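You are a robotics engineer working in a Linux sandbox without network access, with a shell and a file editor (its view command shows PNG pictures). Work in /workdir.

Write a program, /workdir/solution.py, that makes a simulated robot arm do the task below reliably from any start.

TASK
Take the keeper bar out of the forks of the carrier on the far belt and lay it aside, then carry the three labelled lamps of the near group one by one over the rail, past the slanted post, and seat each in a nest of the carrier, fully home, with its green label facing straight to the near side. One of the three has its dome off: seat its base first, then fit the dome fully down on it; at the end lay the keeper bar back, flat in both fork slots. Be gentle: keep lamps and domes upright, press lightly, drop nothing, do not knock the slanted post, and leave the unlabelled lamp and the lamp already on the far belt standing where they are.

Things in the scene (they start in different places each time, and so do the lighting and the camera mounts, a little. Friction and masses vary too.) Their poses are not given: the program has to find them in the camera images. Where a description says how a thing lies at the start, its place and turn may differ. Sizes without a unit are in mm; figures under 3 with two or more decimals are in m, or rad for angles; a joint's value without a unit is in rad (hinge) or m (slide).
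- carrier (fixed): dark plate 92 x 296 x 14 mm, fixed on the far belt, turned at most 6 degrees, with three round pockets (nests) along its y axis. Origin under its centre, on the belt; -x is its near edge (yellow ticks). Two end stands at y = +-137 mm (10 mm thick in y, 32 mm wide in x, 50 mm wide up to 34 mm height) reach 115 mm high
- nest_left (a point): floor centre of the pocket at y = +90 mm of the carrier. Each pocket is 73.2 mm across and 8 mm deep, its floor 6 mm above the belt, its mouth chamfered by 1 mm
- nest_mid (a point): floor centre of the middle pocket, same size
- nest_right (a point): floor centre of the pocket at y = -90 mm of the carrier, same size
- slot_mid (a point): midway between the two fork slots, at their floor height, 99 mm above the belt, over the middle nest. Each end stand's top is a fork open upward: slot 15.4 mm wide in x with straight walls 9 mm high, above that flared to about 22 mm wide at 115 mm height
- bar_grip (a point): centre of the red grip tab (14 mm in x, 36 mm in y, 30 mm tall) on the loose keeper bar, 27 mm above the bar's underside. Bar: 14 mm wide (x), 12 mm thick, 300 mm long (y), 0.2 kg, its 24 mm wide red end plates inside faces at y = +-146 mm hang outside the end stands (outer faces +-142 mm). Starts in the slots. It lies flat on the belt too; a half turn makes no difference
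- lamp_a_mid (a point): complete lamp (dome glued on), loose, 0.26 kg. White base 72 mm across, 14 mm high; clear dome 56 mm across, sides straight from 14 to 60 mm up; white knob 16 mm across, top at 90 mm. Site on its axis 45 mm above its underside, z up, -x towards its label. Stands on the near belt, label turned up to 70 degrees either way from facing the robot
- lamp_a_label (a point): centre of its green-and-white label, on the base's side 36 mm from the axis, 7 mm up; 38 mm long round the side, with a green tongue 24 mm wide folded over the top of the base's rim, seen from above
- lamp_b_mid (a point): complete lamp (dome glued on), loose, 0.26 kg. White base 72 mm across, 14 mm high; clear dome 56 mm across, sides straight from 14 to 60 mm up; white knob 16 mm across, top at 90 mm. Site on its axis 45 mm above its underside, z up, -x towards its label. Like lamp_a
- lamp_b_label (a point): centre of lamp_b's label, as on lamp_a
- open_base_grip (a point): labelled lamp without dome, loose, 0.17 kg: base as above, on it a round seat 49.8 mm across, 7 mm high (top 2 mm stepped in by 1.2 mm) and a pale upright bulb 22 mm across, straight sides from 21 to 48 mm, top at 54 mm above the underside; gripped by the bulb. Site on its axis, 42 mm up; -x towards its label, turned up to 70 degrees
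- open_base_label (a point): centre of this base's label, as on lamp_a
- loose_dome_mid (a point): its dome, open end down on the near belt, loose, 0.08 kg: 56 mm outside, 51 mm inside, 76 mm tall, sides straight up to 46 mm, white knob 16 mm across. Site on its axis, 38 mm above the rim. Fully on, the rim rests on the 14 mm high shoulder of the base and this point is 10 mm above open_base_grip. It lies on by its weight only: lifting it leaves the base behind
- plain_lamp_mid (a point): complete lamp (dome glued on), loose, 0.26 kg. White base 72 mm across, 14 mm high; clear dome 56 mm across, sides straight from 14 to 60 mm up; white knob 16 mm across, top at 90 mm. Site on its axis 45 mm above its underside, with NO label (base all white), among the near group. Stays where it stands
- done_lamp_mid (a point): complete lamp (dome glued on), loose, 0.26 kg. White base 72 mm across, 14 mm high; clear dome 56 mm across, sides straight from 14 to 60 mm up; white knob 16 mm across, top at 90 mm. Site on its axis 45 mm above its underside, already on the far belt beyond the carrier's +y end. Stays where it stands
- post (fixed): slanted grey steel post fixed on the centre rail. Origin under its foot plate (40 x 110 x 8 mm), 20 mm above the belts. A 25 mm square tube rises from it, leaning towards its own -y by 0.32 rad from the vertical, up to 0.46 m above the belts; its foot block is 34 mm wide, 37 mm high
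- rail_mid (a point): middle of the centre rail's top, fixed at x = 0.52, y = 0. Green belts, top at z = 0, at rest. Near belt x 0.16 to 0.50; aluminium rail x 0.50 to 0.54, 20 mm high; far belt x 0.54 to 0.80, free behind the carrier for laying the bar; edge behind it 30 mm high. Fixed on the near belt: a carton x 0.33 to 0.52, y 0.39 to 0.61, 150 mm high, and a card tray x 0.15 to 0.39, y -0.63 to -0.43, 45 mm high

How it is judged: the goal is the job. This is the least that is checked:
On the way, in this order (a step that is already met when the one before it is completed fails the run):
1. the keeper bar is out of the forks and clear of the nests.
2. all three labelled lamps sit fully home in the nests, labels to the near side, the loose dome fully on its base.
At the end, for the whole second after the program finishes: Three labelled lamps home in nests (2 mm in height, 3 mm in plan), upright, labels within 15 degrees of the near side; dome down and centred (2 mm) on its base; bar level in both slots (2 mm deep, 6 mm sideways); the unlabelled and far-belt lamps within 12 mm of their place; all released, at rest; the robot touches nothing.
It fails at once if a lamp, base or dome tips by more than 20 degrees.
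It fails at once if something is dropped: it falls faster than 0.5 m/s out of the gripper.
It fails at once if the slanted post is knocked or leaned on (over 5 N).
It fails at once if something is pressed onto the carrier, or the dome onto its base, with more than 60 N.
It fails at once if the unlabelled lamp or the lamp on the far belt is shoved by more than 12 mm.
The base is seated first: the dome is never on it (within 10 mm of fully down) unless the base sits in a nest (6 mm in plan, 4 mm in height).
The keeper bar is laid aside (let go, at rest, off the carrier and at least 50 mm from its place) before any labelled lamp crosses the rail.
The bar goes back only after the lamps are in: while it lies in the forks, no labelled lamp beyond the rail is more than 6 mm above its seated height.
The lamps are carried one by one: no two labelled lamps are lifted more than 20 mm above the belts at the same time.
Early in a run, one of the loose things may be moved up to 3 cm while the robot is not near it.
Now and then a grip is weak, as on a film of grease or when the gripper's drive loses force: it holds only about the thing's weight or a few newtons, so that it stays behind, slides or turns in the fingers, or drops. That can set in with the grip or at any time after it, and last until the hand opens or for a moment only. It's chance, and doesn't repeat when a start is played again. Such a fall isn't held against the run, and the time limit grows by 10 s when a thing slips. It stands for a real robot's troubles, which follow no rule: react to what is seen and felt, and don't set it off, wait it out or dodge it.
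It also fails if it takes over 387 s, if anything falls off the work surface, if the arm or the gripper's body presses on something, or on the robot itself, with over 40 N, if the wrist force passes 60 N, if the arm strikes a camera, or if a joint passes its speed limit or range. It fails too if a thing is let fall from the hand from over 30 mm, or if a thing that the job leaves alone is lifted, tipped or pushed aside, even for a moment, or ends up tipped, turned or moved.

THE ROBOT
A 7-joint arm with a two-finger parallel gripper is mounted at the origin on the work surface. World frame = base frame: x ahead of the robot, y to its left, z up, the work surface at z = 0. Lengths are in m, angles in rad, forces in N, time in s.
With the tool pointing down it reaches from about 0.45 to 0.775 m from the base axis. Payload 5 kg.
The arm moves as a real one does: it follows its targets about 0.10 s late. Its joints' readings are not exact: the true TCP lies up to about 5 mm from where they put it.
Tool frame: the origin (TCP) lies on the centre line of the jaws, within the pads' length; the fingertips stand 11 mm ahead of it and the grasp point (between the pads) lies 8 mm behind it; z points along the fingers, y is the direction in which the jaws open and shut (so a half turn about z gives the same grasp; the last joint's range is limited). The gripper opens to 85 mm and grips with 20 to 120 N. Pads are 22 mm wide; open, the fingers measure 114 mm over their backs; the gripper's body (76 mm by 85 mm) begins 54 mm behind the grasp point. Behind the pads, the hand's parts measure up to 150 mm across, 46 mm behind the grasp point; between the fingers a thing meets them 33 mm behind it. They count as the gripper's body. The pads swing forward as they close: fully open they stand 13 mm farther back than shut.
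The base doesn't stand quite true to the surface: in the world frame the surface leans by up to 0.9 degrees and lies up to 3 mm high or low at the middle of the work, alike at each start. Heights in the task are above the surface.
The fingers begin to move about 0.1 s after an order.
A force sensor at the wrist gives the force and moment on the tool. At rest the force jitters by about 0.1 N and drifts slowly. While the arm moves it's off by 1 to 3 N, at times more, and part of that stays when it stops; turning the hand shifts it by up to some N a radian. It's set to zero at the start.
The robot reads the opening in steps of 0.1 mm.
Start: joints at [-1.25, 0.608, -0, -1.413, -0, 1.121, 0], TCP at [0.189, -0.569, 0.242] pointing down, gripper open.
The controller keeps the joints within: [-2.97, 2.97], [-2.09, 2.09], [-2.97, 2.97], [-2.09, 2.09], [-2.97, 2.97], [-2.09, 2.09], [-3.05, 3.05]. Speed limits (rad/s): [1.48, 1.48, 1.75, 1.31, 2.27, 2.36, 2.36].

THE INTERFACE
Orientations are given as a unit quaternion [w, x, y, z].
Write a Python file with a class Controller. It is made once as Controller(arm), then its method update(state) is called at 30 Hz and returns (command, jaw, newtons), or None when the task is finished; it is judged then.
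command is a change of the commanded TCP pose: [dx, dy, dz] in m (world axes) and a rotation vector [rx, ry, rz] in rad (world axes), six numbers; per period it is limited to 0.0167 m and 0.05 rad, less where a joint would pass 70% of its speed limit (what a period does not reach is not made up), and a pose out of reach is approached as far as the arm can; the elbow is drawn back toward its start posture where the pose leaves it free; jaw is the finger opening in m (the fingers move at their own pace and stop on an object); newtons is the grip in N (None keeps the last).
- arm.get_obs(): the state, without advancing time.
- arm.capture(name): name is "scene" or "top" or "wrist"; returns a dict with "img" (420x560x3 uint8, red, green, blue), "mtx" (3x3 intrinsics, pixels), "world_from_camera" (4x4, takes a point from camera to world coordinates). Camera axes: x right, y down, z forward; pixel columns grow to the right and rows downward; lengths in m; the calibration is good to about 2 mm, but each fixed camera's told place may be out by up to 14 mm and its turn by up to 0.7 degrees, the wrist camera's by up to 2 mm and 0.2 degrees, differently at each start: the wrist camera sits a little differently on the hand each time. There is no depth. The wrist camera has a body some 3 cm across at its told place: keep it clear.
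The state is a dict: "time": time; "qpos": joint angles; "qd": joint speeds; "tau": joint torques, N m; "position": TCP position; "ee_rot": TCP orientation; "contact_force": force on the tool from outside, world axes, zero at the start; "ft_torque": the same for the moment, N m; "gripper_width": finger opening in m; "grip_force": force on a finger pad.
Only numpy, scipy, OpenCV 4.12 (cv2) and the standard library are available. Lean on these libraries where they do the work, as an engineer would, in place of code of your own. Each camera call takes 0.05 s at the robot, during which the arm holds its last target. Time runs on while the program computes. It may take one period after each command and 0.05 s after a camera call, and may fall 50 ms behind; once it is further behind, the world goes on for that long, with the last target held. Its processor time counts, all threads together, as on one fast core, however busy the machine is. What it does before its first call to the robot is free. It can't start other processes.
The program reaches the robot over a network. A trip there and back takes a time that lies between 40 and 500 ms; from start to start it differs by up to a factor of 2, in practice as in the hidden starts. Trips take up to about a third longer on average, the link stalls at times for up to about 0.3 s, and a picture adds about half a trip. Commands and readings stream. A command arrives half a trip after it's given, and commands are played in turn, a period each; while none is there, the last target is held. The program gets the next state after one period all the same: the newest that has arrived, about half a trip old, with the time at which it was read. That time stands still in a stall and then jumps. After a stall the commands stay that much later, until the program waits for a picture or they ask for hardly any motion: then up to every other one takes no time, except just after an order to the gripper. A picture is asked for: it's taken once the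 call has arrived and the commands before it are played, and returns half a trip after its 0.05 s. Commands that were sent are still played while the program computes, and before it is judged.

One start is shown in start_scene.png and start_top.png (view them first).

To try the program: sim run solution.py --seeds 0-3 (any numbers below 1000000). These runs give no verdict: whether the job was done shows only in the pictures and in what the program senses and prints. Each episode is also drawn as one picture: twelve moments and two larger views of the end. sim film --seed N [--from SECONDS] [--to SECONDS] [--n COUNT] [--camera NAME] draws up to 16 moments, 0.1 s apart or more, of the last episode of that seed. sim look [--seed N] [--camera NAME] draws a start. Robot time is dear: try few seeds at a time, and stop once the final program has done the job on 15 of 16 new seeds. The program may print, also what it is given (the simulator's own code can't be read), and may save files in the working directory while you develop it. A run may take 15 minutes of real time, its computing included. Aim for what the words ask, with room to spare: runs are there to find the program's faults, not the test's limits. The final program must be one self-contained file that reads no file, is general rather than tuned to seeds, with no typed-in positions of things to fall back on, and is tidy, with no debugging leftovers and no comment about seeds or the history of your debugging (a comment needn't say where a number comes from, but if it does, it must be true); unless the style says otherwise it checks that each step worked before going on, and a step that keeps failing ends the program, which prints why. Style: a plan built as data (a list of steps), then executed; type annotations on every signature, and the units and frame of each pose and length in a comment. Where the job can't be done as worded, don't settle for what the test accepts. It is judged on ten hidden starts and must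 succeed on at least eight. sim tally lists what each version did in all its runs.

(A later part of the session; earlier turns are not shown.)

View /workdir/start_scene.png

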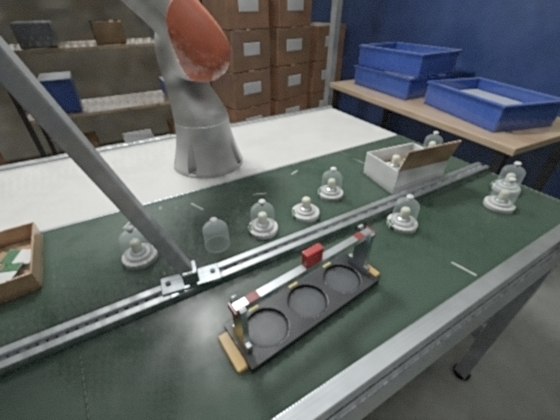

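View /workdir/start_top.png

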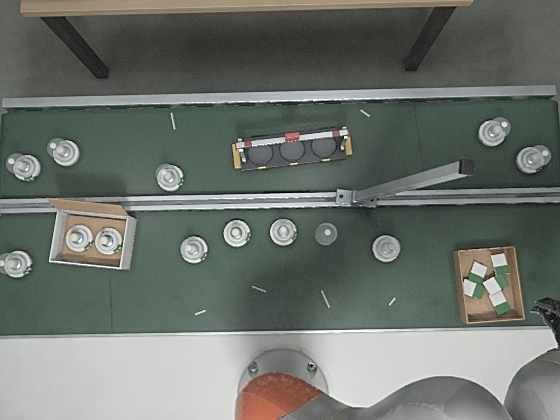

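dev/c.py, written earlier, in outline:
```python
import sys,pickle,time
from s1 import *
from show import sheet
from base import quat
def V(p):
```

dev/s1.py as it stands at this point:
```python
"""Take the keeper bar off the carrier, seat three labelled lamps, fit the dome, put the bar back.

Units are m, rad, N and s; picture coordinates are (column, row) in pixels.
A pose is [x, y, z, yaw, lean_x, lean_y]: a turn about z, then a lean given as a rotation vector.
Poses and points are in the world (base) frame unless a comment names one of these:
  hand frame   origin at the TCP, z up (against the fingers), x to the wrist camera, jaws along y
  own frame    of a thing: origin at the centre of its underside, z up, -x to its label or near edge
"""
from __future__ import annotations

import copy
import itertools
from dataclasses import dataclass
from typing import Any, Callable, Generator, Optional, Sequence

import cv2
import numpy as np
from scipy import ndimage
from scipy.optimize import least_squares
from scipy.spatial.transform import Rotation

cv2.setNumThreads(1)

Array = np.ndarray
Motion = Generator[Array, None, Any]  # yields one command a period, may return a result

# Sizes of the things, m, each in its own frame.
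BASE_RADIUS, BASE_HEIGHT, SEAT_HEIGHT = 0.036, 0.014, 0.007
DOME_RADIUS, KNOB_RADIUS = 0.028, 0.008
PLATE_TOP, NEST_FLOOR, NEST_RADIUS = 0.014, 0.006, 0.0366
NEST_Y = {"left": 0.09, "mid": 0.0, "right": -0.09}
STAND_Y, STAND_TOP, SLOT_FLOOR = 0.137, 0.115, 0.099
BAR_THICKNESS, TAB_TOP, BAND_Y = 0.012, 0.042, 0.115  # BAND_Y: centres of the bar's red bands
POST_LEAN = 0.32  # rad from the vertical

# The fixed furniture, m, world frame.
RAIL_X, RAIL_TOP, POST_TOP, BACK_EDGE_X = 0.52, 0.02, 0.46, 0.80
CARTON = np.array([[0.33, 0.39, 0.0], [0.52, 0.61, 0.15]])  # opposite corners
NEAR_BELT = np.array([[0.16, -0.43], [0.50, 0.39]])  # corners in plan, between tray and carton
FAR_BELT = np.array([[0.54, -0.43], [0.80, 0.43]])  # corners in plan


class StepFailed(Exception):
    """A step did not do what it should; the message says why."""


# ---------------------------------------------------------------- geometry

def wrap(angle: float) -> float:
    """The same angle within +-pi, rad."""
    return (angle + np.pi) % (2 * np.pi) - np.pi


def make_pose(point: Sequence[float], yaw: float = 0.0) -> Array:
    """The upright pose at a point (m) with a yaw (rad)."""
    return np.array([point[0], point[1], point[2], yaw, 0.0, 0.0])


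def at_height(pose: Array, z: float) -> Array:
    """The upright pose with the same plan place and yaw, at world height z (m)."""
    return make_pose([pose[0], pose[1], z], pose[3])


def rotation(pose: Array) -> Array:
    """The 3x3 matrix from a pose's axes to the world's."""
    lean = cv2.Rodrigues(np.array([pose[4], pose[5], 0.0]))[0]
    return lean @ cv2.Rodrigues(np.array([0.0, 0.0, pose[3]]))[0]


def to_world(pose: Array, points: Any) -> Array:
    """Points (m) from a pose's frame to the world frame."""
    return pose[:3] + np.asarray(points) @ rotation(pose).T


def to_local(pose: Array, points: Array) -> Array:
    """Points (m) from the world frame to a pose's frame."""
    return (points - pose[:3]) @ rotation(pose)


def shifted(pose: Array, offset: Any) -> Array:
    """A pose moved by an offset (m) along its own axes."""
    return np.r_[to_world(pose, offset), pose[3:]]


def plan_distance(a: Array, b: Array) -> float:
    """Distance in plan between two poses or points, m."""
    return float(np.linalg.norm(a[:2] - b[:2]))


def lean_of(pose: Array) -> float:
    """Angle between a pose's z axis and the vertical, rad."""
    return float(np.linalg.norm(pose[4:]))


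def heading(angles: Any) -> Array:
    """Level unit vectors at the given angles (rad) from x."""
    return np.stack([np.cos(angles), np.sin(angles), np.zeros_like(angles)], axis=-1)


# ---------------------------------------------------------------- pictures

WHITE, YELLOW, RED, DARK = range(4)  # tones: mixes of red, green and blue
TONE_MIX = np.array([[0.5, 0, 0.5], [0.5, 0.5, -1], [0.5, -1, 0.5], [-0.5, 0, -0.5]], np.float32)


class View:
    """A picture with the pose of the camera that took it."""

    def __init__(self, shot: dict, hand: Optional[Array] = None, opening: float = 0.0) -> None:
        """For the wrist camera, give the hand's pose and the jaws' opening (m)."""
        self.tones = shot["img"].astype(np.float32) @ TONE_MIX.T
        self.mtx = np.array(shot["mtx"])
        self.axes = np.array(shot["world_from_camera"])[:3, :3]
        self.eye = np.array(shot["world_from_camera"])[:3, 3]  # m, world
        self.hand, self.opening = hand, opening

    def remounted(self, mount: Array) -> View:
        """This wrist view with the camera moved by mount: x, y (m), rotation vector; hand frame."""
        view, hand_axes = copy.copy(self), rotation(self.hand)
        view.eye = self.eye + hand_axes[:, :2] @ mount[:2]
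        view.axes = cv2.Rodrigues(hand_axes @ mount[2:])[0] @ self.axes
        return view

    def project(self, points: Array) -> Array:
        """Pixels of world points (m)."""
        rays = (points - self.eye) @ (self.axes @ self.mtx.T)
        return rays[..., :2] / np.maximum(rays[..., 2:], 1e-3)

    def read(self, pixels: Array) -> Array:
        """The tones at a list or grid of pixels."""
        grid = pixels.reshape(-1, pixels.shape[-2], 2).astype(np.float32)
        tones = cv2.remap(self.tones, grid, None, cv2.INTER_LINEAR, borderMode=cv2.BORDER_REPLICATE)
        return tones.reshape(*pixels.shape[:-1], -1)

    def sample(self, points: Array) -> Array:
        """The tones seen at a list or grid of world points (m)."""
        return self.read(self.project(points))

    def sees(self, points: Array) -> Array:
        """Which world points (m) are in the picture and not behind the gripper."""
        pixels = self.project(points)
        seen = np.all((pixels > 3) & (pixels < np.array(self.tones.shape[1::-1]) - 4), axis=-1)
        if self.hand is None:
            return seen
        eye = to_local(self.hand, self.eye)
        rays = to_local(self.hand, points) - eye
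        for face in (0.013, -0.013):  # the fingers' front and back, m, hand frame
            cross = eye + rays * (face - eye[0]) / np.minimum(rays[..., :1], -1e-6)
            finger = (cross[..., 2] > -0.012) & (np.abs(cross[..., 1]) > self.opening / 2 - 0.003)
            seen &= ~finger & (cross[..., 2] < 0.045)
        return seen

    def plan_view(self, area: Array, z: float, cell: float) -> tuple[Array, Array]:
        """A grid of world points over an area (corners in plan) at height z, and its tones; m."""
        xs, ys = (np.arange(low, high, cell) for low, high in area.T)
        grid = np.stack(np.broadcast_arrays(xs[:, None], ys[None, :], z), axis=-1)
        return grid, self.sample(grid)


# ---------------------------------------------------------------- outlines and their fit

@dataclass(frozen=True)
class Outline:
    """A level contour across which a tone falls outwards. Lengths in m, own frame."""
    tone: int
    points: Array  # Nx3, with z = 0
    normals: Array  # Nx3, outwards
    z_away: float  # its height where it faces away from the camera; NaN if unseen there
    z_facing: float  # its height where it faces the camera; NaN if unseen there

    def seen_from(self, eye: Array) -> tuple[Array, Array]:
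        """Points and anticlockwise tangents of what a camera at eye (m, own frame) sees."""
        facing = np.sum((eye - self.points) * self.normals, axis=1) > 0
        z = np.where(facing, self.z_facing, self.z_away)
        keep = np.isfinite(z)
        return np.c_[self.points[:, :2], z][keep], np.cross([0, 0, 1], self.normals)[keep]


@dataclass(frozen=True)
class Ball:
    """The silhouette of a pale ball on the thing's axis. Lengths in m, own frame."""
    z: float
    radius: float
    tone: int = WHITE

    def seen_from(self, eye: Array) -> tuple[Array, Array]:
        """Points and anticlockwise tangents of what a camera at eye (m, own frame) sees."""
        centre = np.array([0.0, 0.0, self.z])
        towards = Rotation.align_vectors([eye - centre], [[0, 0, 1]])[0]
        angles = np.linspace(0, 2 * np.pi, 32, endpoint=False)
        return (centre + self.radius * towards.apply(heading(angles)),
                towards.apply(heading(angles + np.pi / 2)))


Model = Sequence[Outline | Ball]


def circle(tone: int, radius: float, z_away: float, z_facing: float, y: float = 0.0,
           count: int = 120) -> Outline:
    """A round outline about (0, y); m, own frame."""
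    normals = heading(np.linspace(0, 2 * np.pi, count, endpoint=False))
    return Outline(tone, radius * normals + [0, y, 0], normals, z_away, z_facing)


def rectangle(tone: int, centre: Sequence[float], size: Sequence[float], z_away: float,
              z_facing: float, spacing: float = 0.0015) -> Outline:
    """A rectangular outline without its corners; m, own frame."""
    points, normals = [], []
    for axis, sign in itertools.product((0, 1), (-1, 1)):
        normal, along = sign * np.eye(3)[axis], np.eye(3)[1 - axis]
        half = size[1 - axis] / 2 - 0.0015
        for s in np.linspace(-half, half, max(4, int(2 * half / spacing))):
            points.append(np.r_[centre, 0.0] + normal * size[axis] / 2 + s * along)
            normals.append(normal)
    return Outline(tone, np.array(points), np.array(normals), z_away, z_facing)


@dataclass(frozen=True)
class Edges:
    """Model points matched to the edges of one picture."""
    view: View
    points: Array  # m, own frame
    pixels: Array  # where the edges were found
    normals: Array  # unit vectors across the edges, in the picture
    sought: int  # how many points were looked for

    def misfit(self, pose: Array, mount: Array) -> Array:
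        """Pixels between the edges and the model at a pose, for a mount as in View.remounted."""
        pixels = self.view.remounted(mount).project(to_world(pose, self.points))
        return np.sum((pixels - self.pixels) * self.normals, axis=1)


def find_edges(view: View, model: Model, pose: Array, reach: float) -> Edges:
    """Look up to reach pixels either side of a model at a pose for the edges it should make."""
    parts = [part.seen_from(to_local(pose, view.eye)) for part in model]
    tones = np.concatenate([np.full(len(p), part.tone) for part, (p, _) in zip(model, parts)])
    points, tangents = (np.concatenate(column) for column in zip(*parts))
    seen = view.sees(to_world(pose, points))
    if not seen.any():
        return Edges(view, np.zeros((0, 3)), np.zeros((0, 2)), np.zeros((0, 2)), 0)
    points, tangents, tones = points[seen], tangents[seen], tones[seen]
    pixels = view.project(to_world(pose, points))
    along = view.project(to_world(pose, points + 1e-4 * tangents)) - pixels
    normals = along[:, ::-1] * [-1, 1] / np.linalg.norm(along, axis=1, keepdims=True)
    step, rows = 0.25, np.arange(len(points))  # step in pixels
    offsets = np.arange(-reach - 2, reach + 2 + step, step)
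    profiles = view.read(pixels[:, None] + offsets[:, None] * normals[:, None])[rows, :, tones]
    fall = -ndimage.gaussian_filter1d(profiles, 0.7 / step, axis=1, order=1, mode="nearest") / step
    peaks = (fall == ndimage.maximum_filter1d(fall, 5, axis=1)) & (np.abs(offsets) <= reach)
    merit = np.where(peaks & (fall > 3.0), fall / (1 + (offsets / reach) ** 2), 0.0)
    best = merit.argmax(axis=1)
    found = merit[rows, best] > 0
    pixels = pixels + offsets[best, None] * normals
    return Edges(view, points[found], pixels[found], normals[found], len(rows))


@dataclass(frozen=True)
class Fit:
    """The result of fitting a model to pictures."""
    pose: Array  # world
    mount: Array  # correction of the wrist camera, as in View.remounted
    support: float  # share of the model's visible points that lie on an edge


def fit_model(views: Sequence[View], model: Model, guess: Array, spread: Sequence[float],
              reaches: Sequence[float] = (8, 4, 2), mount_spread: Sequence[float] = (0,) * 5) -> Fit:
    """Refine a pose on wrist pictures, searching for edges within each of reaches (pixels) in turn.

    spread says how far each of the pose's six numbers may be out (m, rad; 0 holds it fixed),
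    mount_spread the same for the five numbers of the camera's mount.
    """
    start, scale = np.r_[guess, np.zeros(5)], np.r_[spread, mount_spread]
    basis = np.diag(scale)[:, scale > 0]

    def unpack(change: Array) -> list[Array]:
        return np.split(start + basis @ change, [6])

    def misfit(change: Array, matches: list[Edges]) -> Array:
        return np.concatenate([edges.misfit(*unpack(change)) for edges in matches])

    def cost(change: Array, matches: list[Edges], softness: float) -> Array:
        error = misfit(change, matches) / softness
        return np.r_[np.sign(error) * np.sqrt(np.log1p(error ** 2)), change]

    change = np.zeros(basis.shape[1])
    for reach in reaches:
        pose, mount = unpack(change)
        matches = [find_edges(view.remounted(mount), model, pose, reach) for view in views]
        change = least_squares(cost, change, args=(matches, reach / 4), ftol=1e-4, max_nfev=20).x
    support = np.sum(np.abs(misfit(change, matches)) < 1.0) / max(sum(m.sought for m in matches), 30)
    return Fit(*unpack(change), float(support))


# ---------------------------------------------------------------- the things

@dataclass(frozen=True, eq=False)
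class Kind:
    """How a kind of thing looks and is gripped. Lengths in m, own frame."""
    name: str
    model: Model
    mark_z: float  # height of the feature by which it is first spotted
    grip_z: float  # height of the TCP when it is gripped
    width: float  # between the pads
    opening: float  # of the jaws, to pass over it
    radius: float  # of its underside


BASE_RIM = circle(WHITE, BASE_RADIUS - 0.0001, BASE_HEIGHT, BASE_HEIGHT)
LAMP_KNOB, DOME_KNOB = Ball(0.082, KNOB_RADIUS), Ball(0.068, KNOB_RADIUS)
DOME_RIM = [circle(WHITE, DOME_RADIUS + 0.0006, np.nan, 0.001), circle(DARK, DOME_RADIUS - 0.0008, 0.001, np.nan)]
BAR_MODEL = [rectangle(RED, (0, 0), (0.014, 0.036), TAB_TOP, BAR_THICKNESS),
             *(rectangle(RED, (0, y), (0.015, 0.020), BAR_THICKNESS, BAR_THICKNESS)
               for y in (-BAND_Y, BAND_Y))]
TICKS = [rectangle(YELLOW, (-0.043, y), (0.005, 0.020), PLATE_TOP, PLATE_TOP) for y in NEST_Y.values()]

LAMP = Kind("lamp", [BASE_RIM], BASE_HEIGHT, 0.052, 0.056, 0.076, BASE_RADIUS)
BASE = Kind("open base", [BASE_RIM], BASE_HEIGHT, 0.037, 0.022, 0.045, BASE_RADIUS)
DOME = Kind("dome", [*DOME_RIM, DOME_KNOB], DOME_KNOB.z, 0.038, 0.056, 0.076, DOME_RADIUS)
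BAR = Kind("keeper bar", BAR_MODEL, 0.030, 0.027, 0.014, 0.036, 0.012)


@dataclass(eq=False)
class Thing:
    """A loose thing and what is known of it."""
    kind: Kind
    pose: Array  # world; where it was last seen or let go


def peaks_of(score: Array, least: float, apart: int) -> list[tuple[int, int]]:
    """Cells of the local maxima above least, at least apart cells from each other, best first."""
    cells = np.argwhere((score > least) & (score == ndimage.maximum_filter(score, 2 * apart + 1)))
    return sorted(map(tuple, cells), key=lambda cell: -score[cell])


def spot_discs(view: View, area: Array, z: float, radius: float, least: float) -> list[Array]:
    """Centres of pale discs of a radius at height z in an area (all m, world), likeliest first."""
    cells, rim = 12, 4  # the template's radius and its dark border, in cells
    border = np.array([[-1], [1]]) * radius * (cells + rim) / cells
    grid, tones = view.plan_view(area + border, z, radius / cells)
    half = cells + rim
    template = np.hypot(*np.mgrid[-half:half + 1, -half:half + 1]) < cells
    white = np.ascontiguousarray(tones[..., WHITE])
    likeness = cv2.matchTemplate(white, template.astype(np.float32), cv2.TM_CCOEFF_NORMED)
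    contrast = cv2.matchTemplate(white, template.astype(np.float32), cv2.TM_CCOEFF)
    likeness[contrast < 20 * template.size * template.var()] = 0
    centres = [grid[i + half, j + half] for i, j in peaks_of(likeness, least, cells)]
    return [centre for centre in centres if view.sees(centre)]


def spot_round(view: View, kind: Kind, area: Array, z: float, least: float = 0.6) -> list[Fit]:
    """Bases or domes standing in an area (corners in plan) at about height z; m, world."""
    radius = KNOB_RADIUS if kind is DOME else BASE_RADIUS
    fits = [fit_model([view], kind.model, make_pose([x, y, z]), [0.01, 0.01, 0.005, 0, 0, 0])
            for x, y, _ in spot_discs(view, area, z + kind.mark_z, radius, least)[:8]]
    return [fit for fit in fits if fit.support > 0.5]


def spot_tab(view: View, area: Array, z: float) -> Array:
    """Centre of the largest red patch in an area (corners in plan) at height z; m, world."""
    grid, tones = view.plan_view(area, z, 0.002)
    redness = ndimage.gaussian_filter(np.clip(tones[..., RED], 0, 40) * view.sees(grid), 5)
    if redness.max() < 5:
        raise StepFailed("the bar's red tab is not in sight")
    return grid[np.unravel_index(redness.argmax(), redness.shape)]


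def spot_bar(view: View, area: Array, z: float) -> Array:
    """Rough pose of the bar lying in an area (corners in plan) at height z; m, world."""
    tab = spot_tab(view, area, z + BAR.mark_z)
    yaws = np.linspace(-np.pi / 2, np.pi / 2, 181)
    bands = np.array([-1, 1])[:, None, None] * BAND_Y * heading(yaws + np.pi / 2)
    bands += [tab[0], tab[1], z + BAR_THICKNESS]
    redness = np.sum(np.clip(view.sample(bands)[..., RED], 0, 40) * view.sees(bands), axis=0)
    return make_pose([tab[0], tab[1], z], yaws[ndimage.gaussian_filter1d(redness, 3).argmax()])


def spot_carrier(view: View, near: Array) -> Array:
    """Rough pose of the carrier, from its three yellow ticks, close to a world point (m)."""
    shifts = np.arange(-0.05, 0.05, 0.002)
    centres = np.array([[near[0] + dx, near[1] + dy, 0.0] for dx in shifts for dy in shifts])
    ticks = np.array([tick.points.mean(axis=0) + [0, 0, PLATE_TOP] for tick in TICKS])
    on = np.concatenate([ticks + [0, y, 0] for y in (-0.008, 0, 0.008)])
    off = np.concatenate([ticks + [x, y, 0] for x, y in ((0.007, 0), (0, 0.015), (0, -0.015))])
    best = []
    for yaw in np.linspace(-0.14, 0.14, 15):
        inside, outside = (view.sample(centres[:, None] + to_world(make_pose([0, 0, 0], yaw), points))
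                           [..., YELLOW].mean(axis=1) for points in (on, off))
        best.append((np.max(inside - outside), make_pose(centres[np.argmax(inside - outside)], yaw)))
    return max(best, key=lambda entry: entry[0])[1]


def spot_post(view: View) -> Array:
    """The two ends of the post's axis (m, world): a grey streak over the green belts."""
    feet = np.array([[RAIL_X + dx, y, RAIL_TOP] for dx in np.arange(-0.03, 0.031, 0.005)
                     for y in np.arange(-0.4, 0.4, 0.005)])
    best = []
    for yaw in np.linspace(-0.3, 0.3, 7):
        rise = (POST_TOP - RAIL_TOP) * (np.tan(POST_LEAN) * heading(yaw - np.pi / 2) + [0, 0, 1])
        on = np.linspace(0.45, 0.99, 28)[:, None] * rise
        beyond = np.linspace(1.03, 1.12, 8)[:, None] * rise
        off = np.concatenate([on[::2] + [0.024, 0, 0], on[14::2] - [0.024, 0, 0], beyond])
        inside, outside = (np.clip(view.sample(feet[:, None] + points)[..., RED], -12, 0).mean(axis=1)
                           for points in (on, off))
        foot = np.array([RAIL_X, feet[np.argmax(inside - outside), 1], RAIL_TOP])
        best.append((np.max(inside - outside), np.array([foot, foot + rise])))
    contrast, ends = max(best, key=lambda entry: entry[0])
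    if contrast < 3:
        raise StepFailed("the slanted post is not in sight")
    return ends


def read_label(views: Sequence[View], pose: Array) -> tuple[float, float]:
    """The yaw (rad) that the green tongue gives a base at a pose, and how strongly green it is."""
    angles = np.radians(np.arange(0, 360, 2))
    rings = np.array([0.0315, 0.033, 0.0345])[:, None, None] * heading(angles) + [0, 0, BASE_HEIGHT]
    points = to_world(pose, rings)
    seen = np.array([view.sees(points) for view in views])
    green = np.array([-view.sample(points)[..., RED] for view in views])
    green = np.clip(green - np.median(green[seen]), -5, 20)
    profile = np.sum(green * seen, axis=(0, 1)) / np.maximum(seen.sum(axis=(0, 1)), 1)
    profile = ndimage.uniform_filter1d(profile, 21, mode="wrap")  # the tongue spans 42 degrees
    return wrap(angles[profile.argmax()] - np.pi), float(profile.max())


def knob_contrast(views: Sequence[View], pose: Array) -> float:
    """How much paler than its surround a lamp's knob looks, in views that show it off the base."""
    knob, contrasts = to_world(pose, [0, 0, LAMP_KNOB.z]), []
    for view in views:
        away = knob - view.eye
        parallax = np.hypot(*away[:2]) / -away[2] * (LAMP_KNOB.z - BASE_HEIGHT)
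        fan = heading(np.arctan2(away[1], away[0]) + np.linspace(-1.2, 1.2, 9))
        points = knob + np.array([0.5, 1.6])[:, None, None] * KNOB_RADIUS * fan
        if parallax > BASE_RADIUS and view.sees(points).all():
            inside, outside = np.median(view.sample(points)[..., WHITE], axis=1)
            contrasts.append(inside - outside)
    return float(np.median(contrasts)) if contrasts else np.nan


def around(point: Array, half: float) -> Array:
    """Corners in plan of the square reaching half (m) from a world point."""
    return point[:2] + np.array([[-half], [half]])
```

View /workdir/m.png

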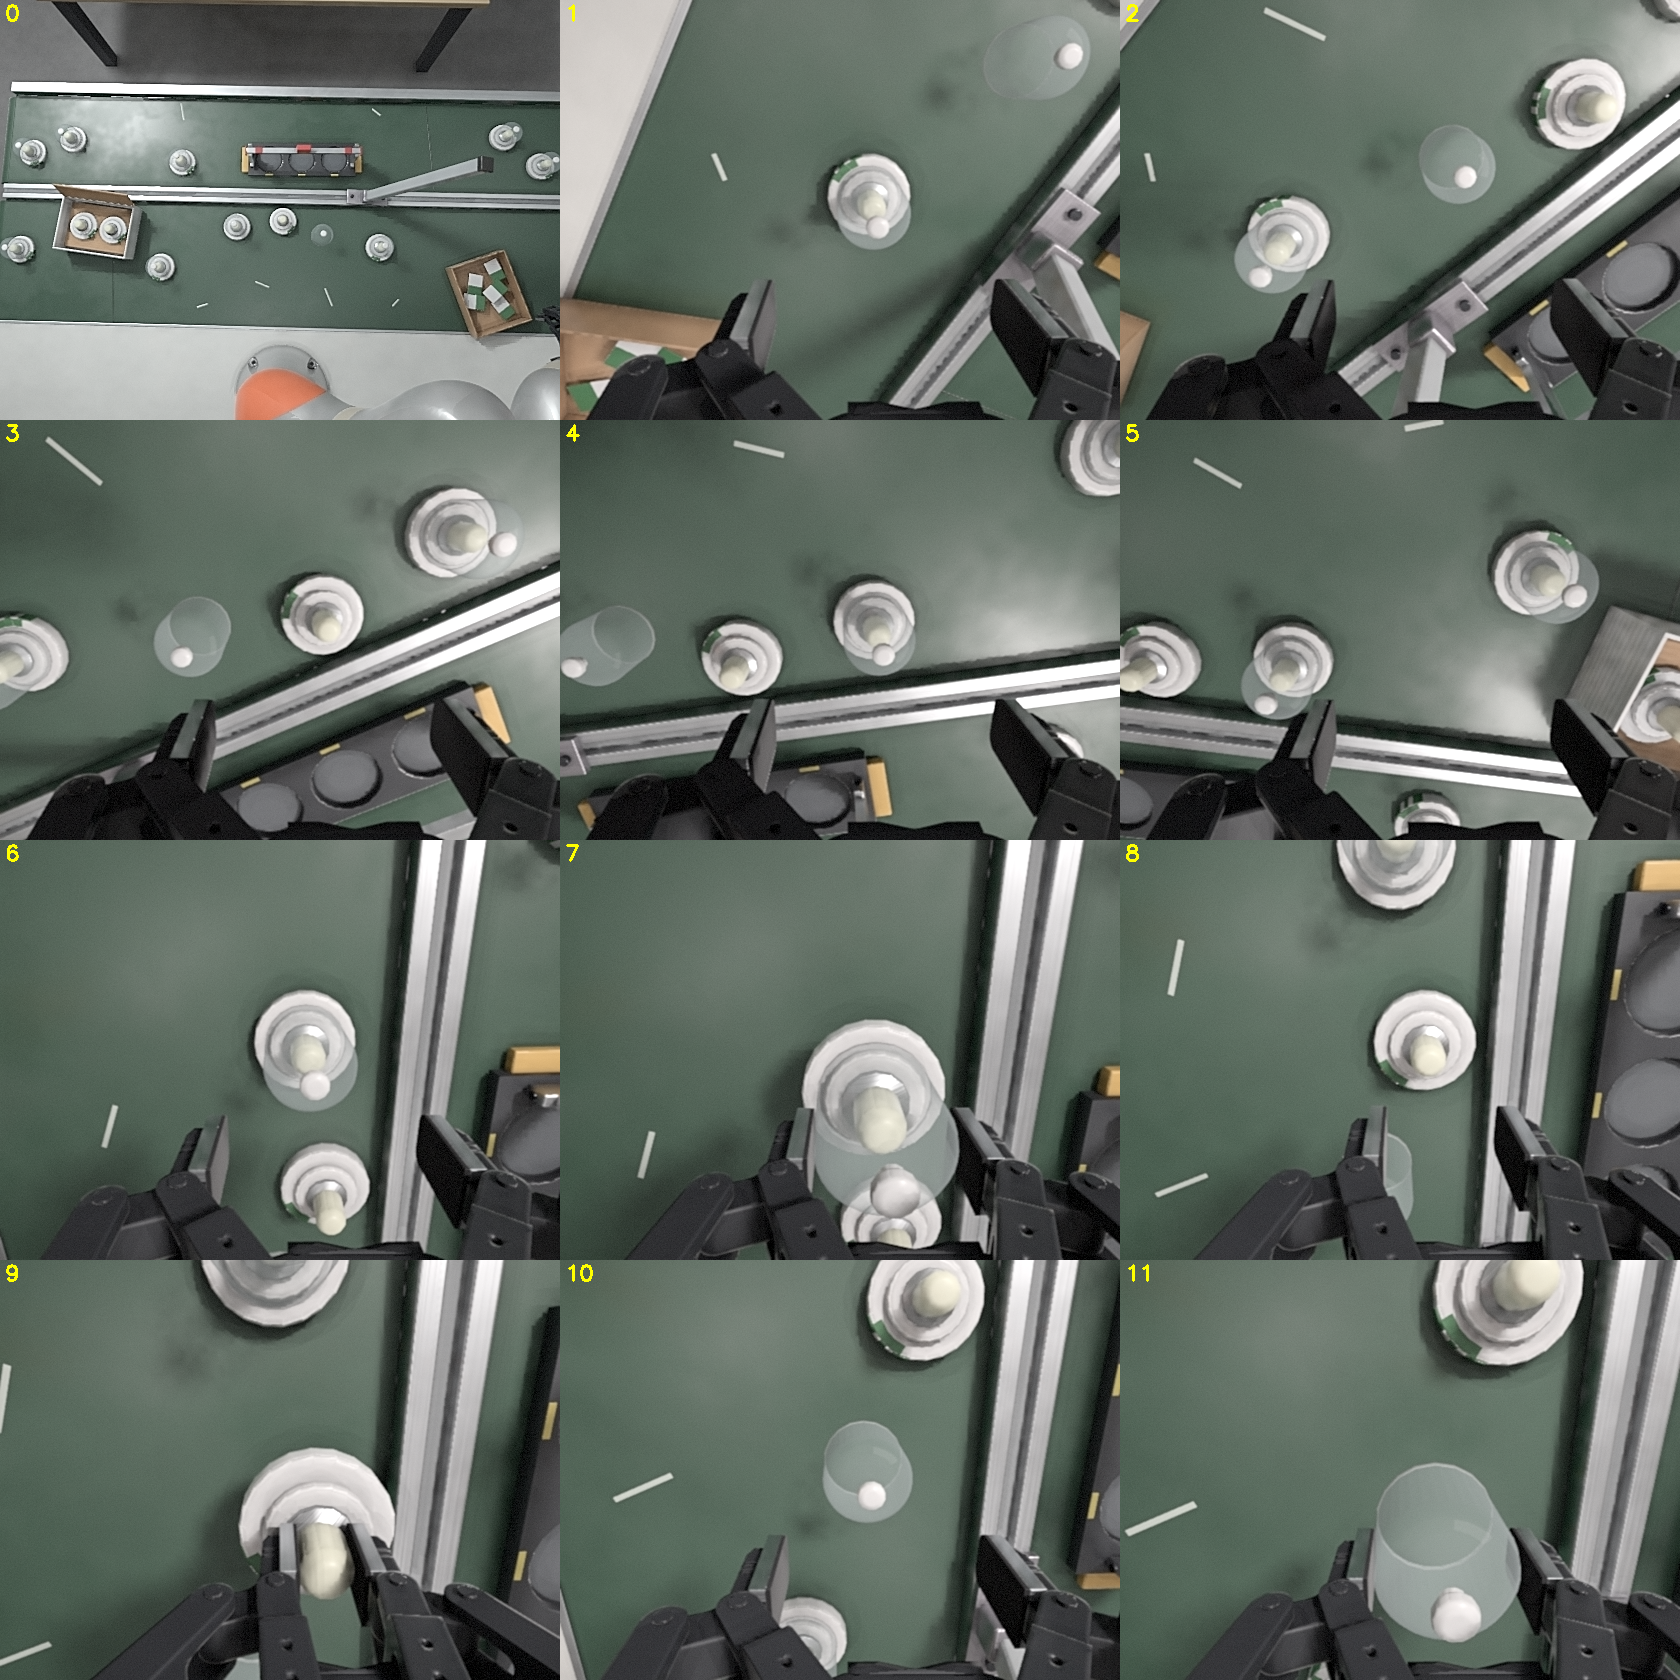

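```bash
cd /workdir; cat > dev/e.py <<'E'
from c import *
def V(p):
    v=View(p,make_pose(p['st']['position'],p['yaw']),p['st']['gripper_width']) if p['name']=='wrist' else View(p);v.img=p['img'];return v
for f,idx in (('p2_0',range(1,6)),('p1_1',range(2,6))):
    a=[V(p) for p in pickle.load(open(f'dev/{f}.pkl','rb'))[1]]
    t=time.process_time()
    print(spot_post(a[0])*1e3,spot_bar(a[0],FAR_BELT,.099)*1e3,spot_discs(a[0],FAR_BELT,.014,.036,.6),time.process_time()-t)
    vs=[a[i] for i in idx]
    for i in idx:
        t=time.process_time()
        for F in spot_round(a[i],BASE,NEAR_BELT,0): print(i,'base',F.pose[:3]*1e3,round(F.support,2),np.array(read_label(vs,F.pose)),knob_contrast(vs,F.pose))
        for c in spot_discs(a[i],NEAR_BELT,.068,.008,.6):
            F=fit_model([a[i]],DOME.model,make_pose([*c[:2],0]),[.01,.01,.005,0,0,0]);print(i,'    dome',F.pose[:3]*1e3,round(F.support,2))
        print('   t',round(time.process_time()-t,2))
t=time.process_time();print(spot_carrier(a[9],spot_bar(a[0],FAR_BELT,.099))*1e3,time.process_time()-t)
a=[V(p) for p in pickle.load(open(f'dev/p2_0.pkl','rb'))[1]]
ims=[]
for i,k in ((6,LAMP),(8,BASE),(10,DOME)):
    F=spot_round(a[i],k,around(a[i].hand,.03),0)[0];print(k.name,(F.pose[:3]-a[i].hand[:3]+[0,0,.135])*1e3,F.support)
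    v=a[i+1]
    for m in [k.model]+([DOME_RIM] if k is DOME else []):
      for sp in ([.003,.003,.01,0,.1,.1],[.003,.003,.01,0,0,0]):
        F=fit_model([v],m,shifted(v.hand,[0,0,-k.grip_z]),sp);print('   held',to_local(v.hand,F.pose[:3])*1e3,F.pose[4:]*1e3,F.support)
    im=cv2.resize(v.img,None,fx=2.5,fy=2.5,interpolation=cv2.INTER_CUBIC)
    for part in list(k.model)+([LAMP_KNOB] if k is LAMP else []):
        P=to_world(F.pose,part.seen_from(to_local(F.pose,v.eye))[0])
        for u,s in zip(v.project(P),v.sees(P)): cv2.circle(im,tuple(np.round((u+.5)*2.5-.5).astype(int)),1,(255,0,0) if s else (0,0,255),-1)
    ims.append(im[420:1000,520:1080])
sheet(ims)
E
python3 dev/e.py
```

View /workdir/m.png

```text
[[ 520.   -235.     20.  ]
 [ 505.44 -380.08  460.  ]] [630.   -50.    99.    17.45   0.     0.  ] [array([0.61, 0.28, 0.01])] 0.03560344100000001
1 base [ 368.77 -250.77    4.45] 0.81 [-0.31 19.48] nan
1     dome [416.09 -96.22   7.68] 0.44
1     dome [ 377.99 -258.48   -1.95] 0.58
   t 0.1
2 base [ 368.54 -245.73    5.39] 0.65 [-0.17 16.86] nan
2 base [453.93  11.53  -1.16] 0.93 [ 0.77 18.2 ] 26.7265625
2     dome [417.07 -95.06   3.68] 0.68
   t 0.11
3 base [453.15  11.71   0.52] 0.9 [ 0.77 18.19] 27.3701171875
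3 base [ 370.4  -251.79  -11.2 ] 0.78 [-0.17 17.66] nan
3     dome [417.   -94.26   3.04] 0.76
3     dome [441.9  147.49  -3.  ] 0.49
   t 0.1
4 base [452.43  13.11   3.04] 0.77 [ 0.8  17.63] 28.34375
4 base [434.58 137.23  -3.42] 0.88 [-2.09  0.85] 35.08203125
4     dome [417.1  -94.5    0.97] 0.82
4     dome [444.34 138.94  -2.66] 0.59
4     dome [504.35 215.84  -2.5 ] 0.14
4     dome [479.23  56.71   8.03] 0.31
   t 0.12
5 base [433.62 137.74  -0.38] 1.0 [-1.92  1.12] 51.6171875
5 base [318.37 338.58  -3.07] 0.83 [-0.38 19.13] nan
5     dome [322.43 349.12  -3.02] 0.55
   t 0.09
[[ 520.   -200.     20.  ]
 [ 505.44 -345.08  460.  ]] [670.    34.    99.   -87.27   0.     0.  ] [array([0.61, 0.33, 0.01])] 0.035673040999999905
2 base [ 421.51 -267.82    1.93] 0.97 [0.84 9.37] nan
2     dome [ 404.52 -177.04    3.89] 0.75
2     dome [421.21  -3.17  -2.63] 0.39
2     dome [ 422.49 -266.3    26.46] 0.51
2     dome [422.07 -24.57  -4.28] 0.37
   t 0.14
3 base [421.28 -20.34  -1.05] 1.0 [1.57 1.54] 9.970703125
3 base [ 424.62 -258.49   12.42] 0.52 [-2.55  5.22] nan
3     dome [ 404.46 -176.7     3.83] 0.82
3     dome [ 416.21 -284.16   -5.92] 0.42
3     dome [414.71 -14.61  -1.05] 0.47
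3     dome [ 422.12 -265.88  -10.05] 0.36
3     dome [405.63 172.34  -1.16] 0.15
   t 0.13
4 base [422.29 -17.73   3.44] 0.72 [-1.75  2.06] 63.0517578125
4 base [416.89 213.4   -1.92] 0.91 [ 0.66 19.54] nan
4 base [360.87 319.99  -3.53] 0.87 [-0.7 11.1] nan
4     dome [415.89 -31.63  -7.02] 0.49
4     dome [362.89 314.81  -6.69] 0.46
4     dome [424.25 -14.98  -5.22] 0.32
   t 0.1
5 base [416.66 213.44  -0.05] 0.93 [ 0.7  19.74] nan
5 base [361.26 318.52  -2.95] 0.91 [-0.73 10.52] nan
5 base [421.33 -21.16 -12.86] 0.7 [1.64 2.32] -22.1435546875
5     dome [415.11 221.05   7.34] 0.4
5     dome [355.91 323.6   -0.94] 0.46
5     dome [416.48   3.84   1.79] 0.13
   t 0.12
[652.  36.   0. -80.   0.   0.] 0.03908294499999965
lamp [ 0.64 -1.31 -2.51] 0.7416666666666667
   held [ -1.77   0.03 -55.45] [-110.42  -14.13] 0.839622641509434
   held [  1.16   1.02 -50.57] [0. 0.] 0.6019417475728155
open base [ 0.49 -0.68  0.73] 0.7416666666666667
   held [ -3.54  -0.95 -39.27] [-228.45  -78.84] 0.9508196721311475
   held [ -0.74  -0.04 -45.22] [0. 0.] 0.8253968253968254
dome [-0.19 -1.19  3.37] 0.743421052631579
   held [ -1.65   0.   -36.  ] [11.2   6.94] 0.9193548387096774
   held [ -1.89  -0.   -36.51] [0. 0.] 0.8709677419354839
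   held [ -1.42   0.02 -35.45] [18.84 19.01] 0.9557522123893806
   held [ -1.91  -0.03 -36.6 ] [0. 0.] 0.9473684210526315
```

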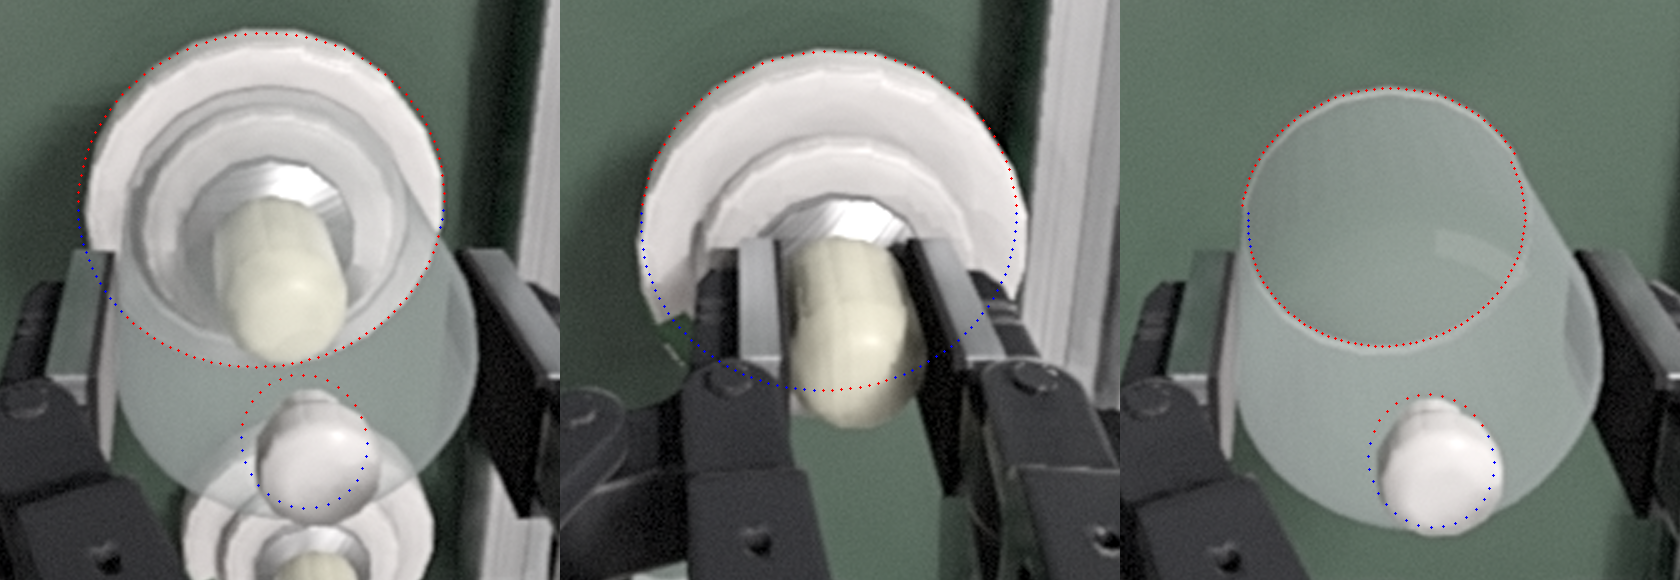

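```bash
cd /workdir; python3 - <<'E'
s=open('dev/s1.py').read()
def rep(a,b):
    global s
    assert s.count(a)==1,a
    s=s.replace(a,b)
def between(a,b,new):
    global s
    i=s.index(a);j=s.index(b,i);s=s[:i]+new+s[j:]
between("        for face in (0.013","        return seen\n\n    def plan_view",'''        tips = -0.012 + 0.013 * (self.opening / 0.085) ** 3  # m, hand frame: they swing back to open
        for face in (0.012, -0.012):  # the fingers' front and back, m, hand frame
            cross = eye + rays * (face - eye[0]) / np.minimum(rays[..., :1], -1e-6)
            finger = (cross[..., 2] > tips) & (np.abs(cross[..., 1]) > self.opening / 2 - 0.002)
            seen &= ~finger & (cross[..., 2] < 0.058)
''')
between("@dataclass(frozen=True)\nclass Outline","@dataclass(frozen=True)\nclass Edges",'''@dataclass(frozen=True)
class Outline:
    """A level contour across which a tone falls outwards. Lengths in m, own frame."""
    tone: int
    points: Array  # Nx3, with z = 0
    normals: Array  # Nx3, outwards
    z_away: float  # its height where it faces away from the camera; NaN if unseen there
    z_facing: tuple[float, float]  # where it faces the camera, the light decides between two heights

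    def seen_from(self, eye: Array) -> tuple[Array, Array]:
        """Pairs of possible edge points and anticlockwise tangents, for a camera at eye; own frame."""
        facing = np.sum((eye - self.points) * self.normals, axis=1, keepdims=True) > 0
        z = np.where(facing, self.z_facing, self.z_away)
        keep = np.isfinite(z[:, 0])
        pairs = self.points[:, None] + z[..., None] * UP
        return pairs[keep], np.cross(UP, self.normals)[keep]


@dataclass(frozen=True)
class Ball:
    """The silhouette of a pale ball on the thing's axis. Lengths in m, own frame."""
    z: float
    radius: float
    tone: int = WHITE

    def seen_from(self, eye: Array) -> tuple[Array, Array]:
        """Pairs of possible edge points and anticlockwise tangents, for a camera at eye; own frame."""
        towards = Rotation.align_vectors([eye - self.z * UP], [UP])[0]
        angles = np.linspace(0, 2 * np.pi, 40, endpoint=False)
        points = self.z * UP + self.radius * towards.apply(heading(angles))
        return np.stack([points, points], axis=1), towards.apply(heading(angles + np.pi / 2))


Model = Sequence[Outline | Ball]


def circle(tone: int, radius: float, z_away: float, z_facing: tuple[float, float]) -> Outline:
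    """A round outline about the z axis; m, own frame."""
    normals = heading(np.linspace(0, 2 * np.pi, 120, endpoint=False))
    return Outline(tone, radius * normals, normals, z_away, z_facing)


def rectangle(tone: int, centre: Sequence[float], size: Sequence[float], top: float,
              bottom: float) -> Outline:
    """The outline of an upright box or a flat patch, without its corners; m, own frame."""
    points, normals, spacing = [], [], 0.0015
    for axis, sign in itertools.product((0, 1), (-1, 1)):
        normal, along = sign * np.eye(3)[axis], np.eye(3)[1 - axis]
        half = size[1 - axis] / 2 - spacing
        for s in np.linspace(-half, half, max(4, int(2 * half / spacing))):
            points.append(np.r_[centre, 0.0] + normal * size[axis] / 2 + s * along)
            normals.append(normal)
    return Outline(tone, np.array(points), np.array(normals), top, (top, bottom))


''')
between("    points, tangents = (np.concatenate","@dataclass(frozen=True)\nclass Fit",'''    pairs, tangents = (np.concatenate(column) for column in zip(*parts))
    seen = view.sees(to_world(pose, pairs[:, 0]))
    if not seen.any():
        return Edges(view, np.zeros((0, 3)), np.zeros((0, 2)), np.zeros((0, 2)), 0)
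    points = pairs[seen].reshape(-1, 3)
    tangents, tones = tangents[seen].repeat(2, axis=0), tones[seen].repeat(2)
    pixels = view.project(to_world(pose, points))
    along = view.project(to_world(pose, points + 1e-4 * tangents)) - pixels
    normals = along[:, ::-1] * [-1, 1] / np.linalg.norm(along, axis=1, keepdims=True)
    step, rows = 0.25, np.arange(len(points))  # step in pixels
    offsets = np.arange(-reach - 2, reach + 2 + step, step)
    profiles = view.read(pixels[:, None] + offsets[:, None] * normals[:, None])[rows, :, tones]
    fall = -ndimage.gaussian_filter1d(profiles, 0.7 / step, axis=1, order=1, mode="nearest") / step
    peaks = (fall == ndimage.maximum_filter1d(fall, 5, axis=1)) & (np.abs(offsets) <= reach)
    merits = np.where(peaks & (fall > 3.0), fall / (1 + (offsets / reach) ** 2), 0.0)
    pixels = pixels + offsets[merits.argmax(axis=1), None] * normals
    merit = merits.max(axis=1)
    better = rows[::2] + merit.reshape(-1, 2).argmax(axis=1)
    found = better[merit[better] > 0]
    return Edges(view, points[found], pixels[found], normals[found], len(better))


''')
rep("# Sizes of the things","UP = np.array([0.0, 0.0, 1.0])\n\n# Sizes of the things")
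between("@dataclass(frozen=True, eq=False)\nclass Kind","@dataclass(eq=False)\nclass Thing",'''@dataclass(frozen=True, eq=False)
class Kind:
    """How a kind of thing looks and is handled. Lengths in m, own frame."""
    name: str
    model: Model
    telltale: Model  # the part of the model that shows against any background
    mark_z: float  # height of the feature by which it is first spotted
    grip_z: float  # height of the TCP when it is gripped
    width: float  # between the pads
    opening: float  # of the jaws, to pass over it
    radius: float  # of its underside
    carry_z: tuple[float, ...]  # heights of its underside above the belts in transit, best first


BASE_RIM = [circle(WHITE, BASE_RADIUS - 0.0001, BASE_HEIGHT, (BASE_HEIGHT, 0.0005))]
LAMP_KNOB, DOME_KNOB = Ball(0.0843, KNOB_RADIUS - 0.0002), Ball(0.0703, KNOB_RADIUS - 0.0002)
DOME_RIM = [circle(WHITE, DOME_RADIUS + 0.0006, np.nan, (0.001, 0.001)),
            circle(DARK, DOME_RADIUS - 0.0008, 0.001, (np.nan, np.nan))]
BAR_MARKS = [rectangle(RED, (0, 0), (0.014, 0.036), TAB_TOP, BAR_THICKNESS),
             rectangle(RED, (0, -BAND_Y), (0.015, 0.020), BAR_THICKNESS, 0.0),
             rectangle(RED, (0, BAND_Y), (0.015, 0.020), BAR_THICKNESS, 0.0)]
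TICKS = [rectangle(YELLOW, (-0.043, y), (0.005, 0.020), PLATE_TOP, PLATE_TOP) for y in NEST_Y.values()]

LAMP = Kind("lamp", BASE_RIM, BASE_RIM, mark_z=BASE_HEIGHT, grip_z=0.052, width=0.056,
            opening=0.074, radius=BASE_RADIUS, carry_z=(0.070, 0.140))
BASE = Kind("open base", BASE_RIM, BASE_RIM, mark_z=BASE_HEIGHT, grip_z=0.039, width=0.022,
            opening=0.042, radius=BASE_RADIUS, carry_z=(0.055, 0.140))
DOME = Kind("dome", [*DOME_RIM, DOME_KNOB], [DOME_KNOB], mark_z=DOME_KNOB.z, grip_z=0.038,
            width=0.056, opening=0.074, radius=DOME_RADIUS, carry_z=(0.085, 0.140))
BAR = Kind("keeper bar", BAR_MARKS, BAR_MARKS, mark_z=0.030, grip_z=0.028, width=0.014,
           opening=0.034, radius=0.012, carry_z=(0.140,))


''')
between("def knob_contrast","def around",'''def knob_paleness(views: Sequence[View], pose: Array) -> float:
    """How pale the place of a lamp's knob looks at its darkest, as a share of the base's white.

    Near 1 with a dome; without one, the belt shows there in the more slanted views.
    """
    ring, shares = heading(np.linspace(0, 2 * np.pi, 24, endpoint=False)), []
    knob = to_world(pose, LAMP_KNOB.z * UP + 0.55 * KNOB_RADIUS * ring)
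    shoulder = to_world(pose, BASE_HEIGHT * UP + 0.9 * BASE_RADIUS * ring)
    for view in views:
        if view.sees(knob).all():
            shares.append(np.quantile(view.sample(knob)[:, WHITE], 0.25)
                          / np.median(view.sample(shoulder)[:, WHITE]))
    return float(min(shares, default=1.0))


''')
open('dev/s1.py','w').write(s)
E
sed -i 's/knob_contrast/knob_paleness/; s/v.eye))\[0\])/v.eye))[0].reshape(-1,3))/' dev/e.py; python3 dev/e.py | grep -v "   t "
```

View /workdir/m.png

```text
[[ 520.   -235.     20.  ]
 [ 505.44 -380.08  460.  ]] [630.   -50.    99.    17.45   0.     0.  ] [array([0.61, 0.28, 0.01])] 0.037364512000000016
1 base [ 369.77 -251.93    1.61] 0.84 [-0.31 19.94] 1.0006318092346191
1     dome [417.02 -95.56   4.27] 0.47
1     dome [ 378.75 -259.22   -6.87] 0.5
2 base [ 369.96 -252.22    0.53] 0.89 [-0.31 19.89] 0.9974817633628845
2 base [453.87  11.51  -1.09] 0.95 [ 0.77 18.17] 0.3262903690338135
2     dome [417.07 -94.98   4.06] 0.73
2     dome [ 491.87 -284.17   -5.19] 0.2
3 base [453.31  11.77   0.17] 0.94 [ 0.77 18.21] 0.3360194265842438
3 base [ 369.31 -245.19   -1.86] 0.66 [-0.07 15.94] 1.377596378326416
3     dome [417.18 -94.31   2.58] 0.82
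3     dome [442.51 148.43  -5.98] 0.63
3     dome [481.58 -90.27   8.55] 0.28
4 base [453.67  11.8   -1.04] 0.84 [ 0.77 18.17] 0.32959863543510437
4 base [434.65 137.27  -3.55] 0.91 [2.48 1.16] 0.6976682543754578
4     dome [417.21 -94.38   1.1 ] 0.79
4     dome [444.86 139.21  -5.45] 0.61
4     dome [498.19 211.67   2.63] 0.16
4     dome [484.44  52.92  -4.74] 0.18
5 base [434.52 137.1   -3.  ] 0.97 [2.48 1.18] 0.7094992995262146
5 base [318.33 338.5   -2.85] 0.82 [-0.38 19.17] 0.8718961477279663
5     dome [322.57 349.9   -5.08] 0.62
5     dome [471.84 378.49  -0.84] 0.22
5     dome [484.2  200.44   1.13] 0.21
5     dome [469.59 196.03   3.53] 0.2
5     dome [431.79 139.39   0.05] 0.4
[[ 520.   -200.     20.  ]
 [ 505.44 -345.08  460.  ]] [670.    34.    99.   -87.27   0.     0.  ] [array([0.61, 0.33, 0.01])] 0.03449793999999984
2 base [ 421.51 -267.82    1.93] 0.97 [0.84 9.37] 1.0537362098693848
2 base [ 400.41 -166.42  -29.81] 0.57 [-3.07  2.14] 1.1389460563659668
2     dome [ 404.56 -176.99    4.02] 0.8
2     dome [421.41  -0.06  -7.91] 0.5
2     dome [ 422.34 -266.32   25.72] 0.53
2     dome [421.19 -20.22 -13.27] 0.33
3 base [421.21 -20.26  -1.41] 1.0 [1.54 1.5 ] 0.5887843370437622
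3 base [ 424.73 -258.21   13.08] 0.53 [-2.65  5.25] 1.3315011262893677
3     dome [ 404.07 -177.11    1.55] 0.84
3     dome [ 416.43 -282.47   -2.41] 0.37
3     dome [414.98 -14.65   0.53] 0.51
3     dome [ 421.47 -268.26  -16.1 ] 0.36
3     dome [404.43 175.09  -6.12] 0.19
4 base [420.48 -21.65  -3.89] 0.91 [1.64 2.06] 0.6689055562019348
4 base [416.89 213.47  -2.07] 0.89 [ 0.66 19.52] 0.6201007962226868
4 base [360.81 320.16  -3.78] 0.89 [-0.7  11.09] 1.1060764789581299
4     dome [415.19 -33.24 -12.83] 0.48
4     dome [360.88 317.79 -13.32] 0.44
4     dome [424.33 -15.12  -5.3 ] 0.31
5 base [416.76 213.08  -1.12] 0.93 [ 0.66 19.61] 0.6398786902427673
5 base [360.96 318.84  -3.91] 0.91 [-0.73 10.53] 1.037022590637207
5 base [420.56 -13.39  -1.38] 0.52 [-1.61  4.94] 1.0536930561065674
5     dome [415.01 221.11   8.87] 0.42
5     dome [356.11 324.    -2.2 ] 0.44
5     dome [419.32   4.06   4.46] 0.16
[652.  36.   0. -80.   0.   0.] 0.0336254789999999
lamp [ 0.66 -1.56 -2.84] 0.7833333333333333
   held [ -1.63   0.1  -55.23] [-105.52   -8.98] 0.8363636363636363
   held [ -2.57  -0.16 -55.53] [0. 0.] 0.9351851851851852
open base [ 0.56 -1.39 -0.28] 0.8916666666666667
   held [ -2.3   -0.83 -42.62] [-107.28  -53.91] 0.921875
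   held [  0.13  -0.02 -41.96] [0. 0.] 0.640625
dome [-0.15 -1.26  2.78] 0.69375
   held [ -1.93  -0.04 -36.65] [-1.16 11.86] 0.847682119205298
   held [ -1.83  -0.05 -36.42] [0. 0.] 0.7631578947368421
   held [ -1.39   0.03 -35.37] [20.15 19.54] 0.9576271186440678
   held [ -1.88   0.   -36.53] [0. 0.] 0.9495798319327731
```

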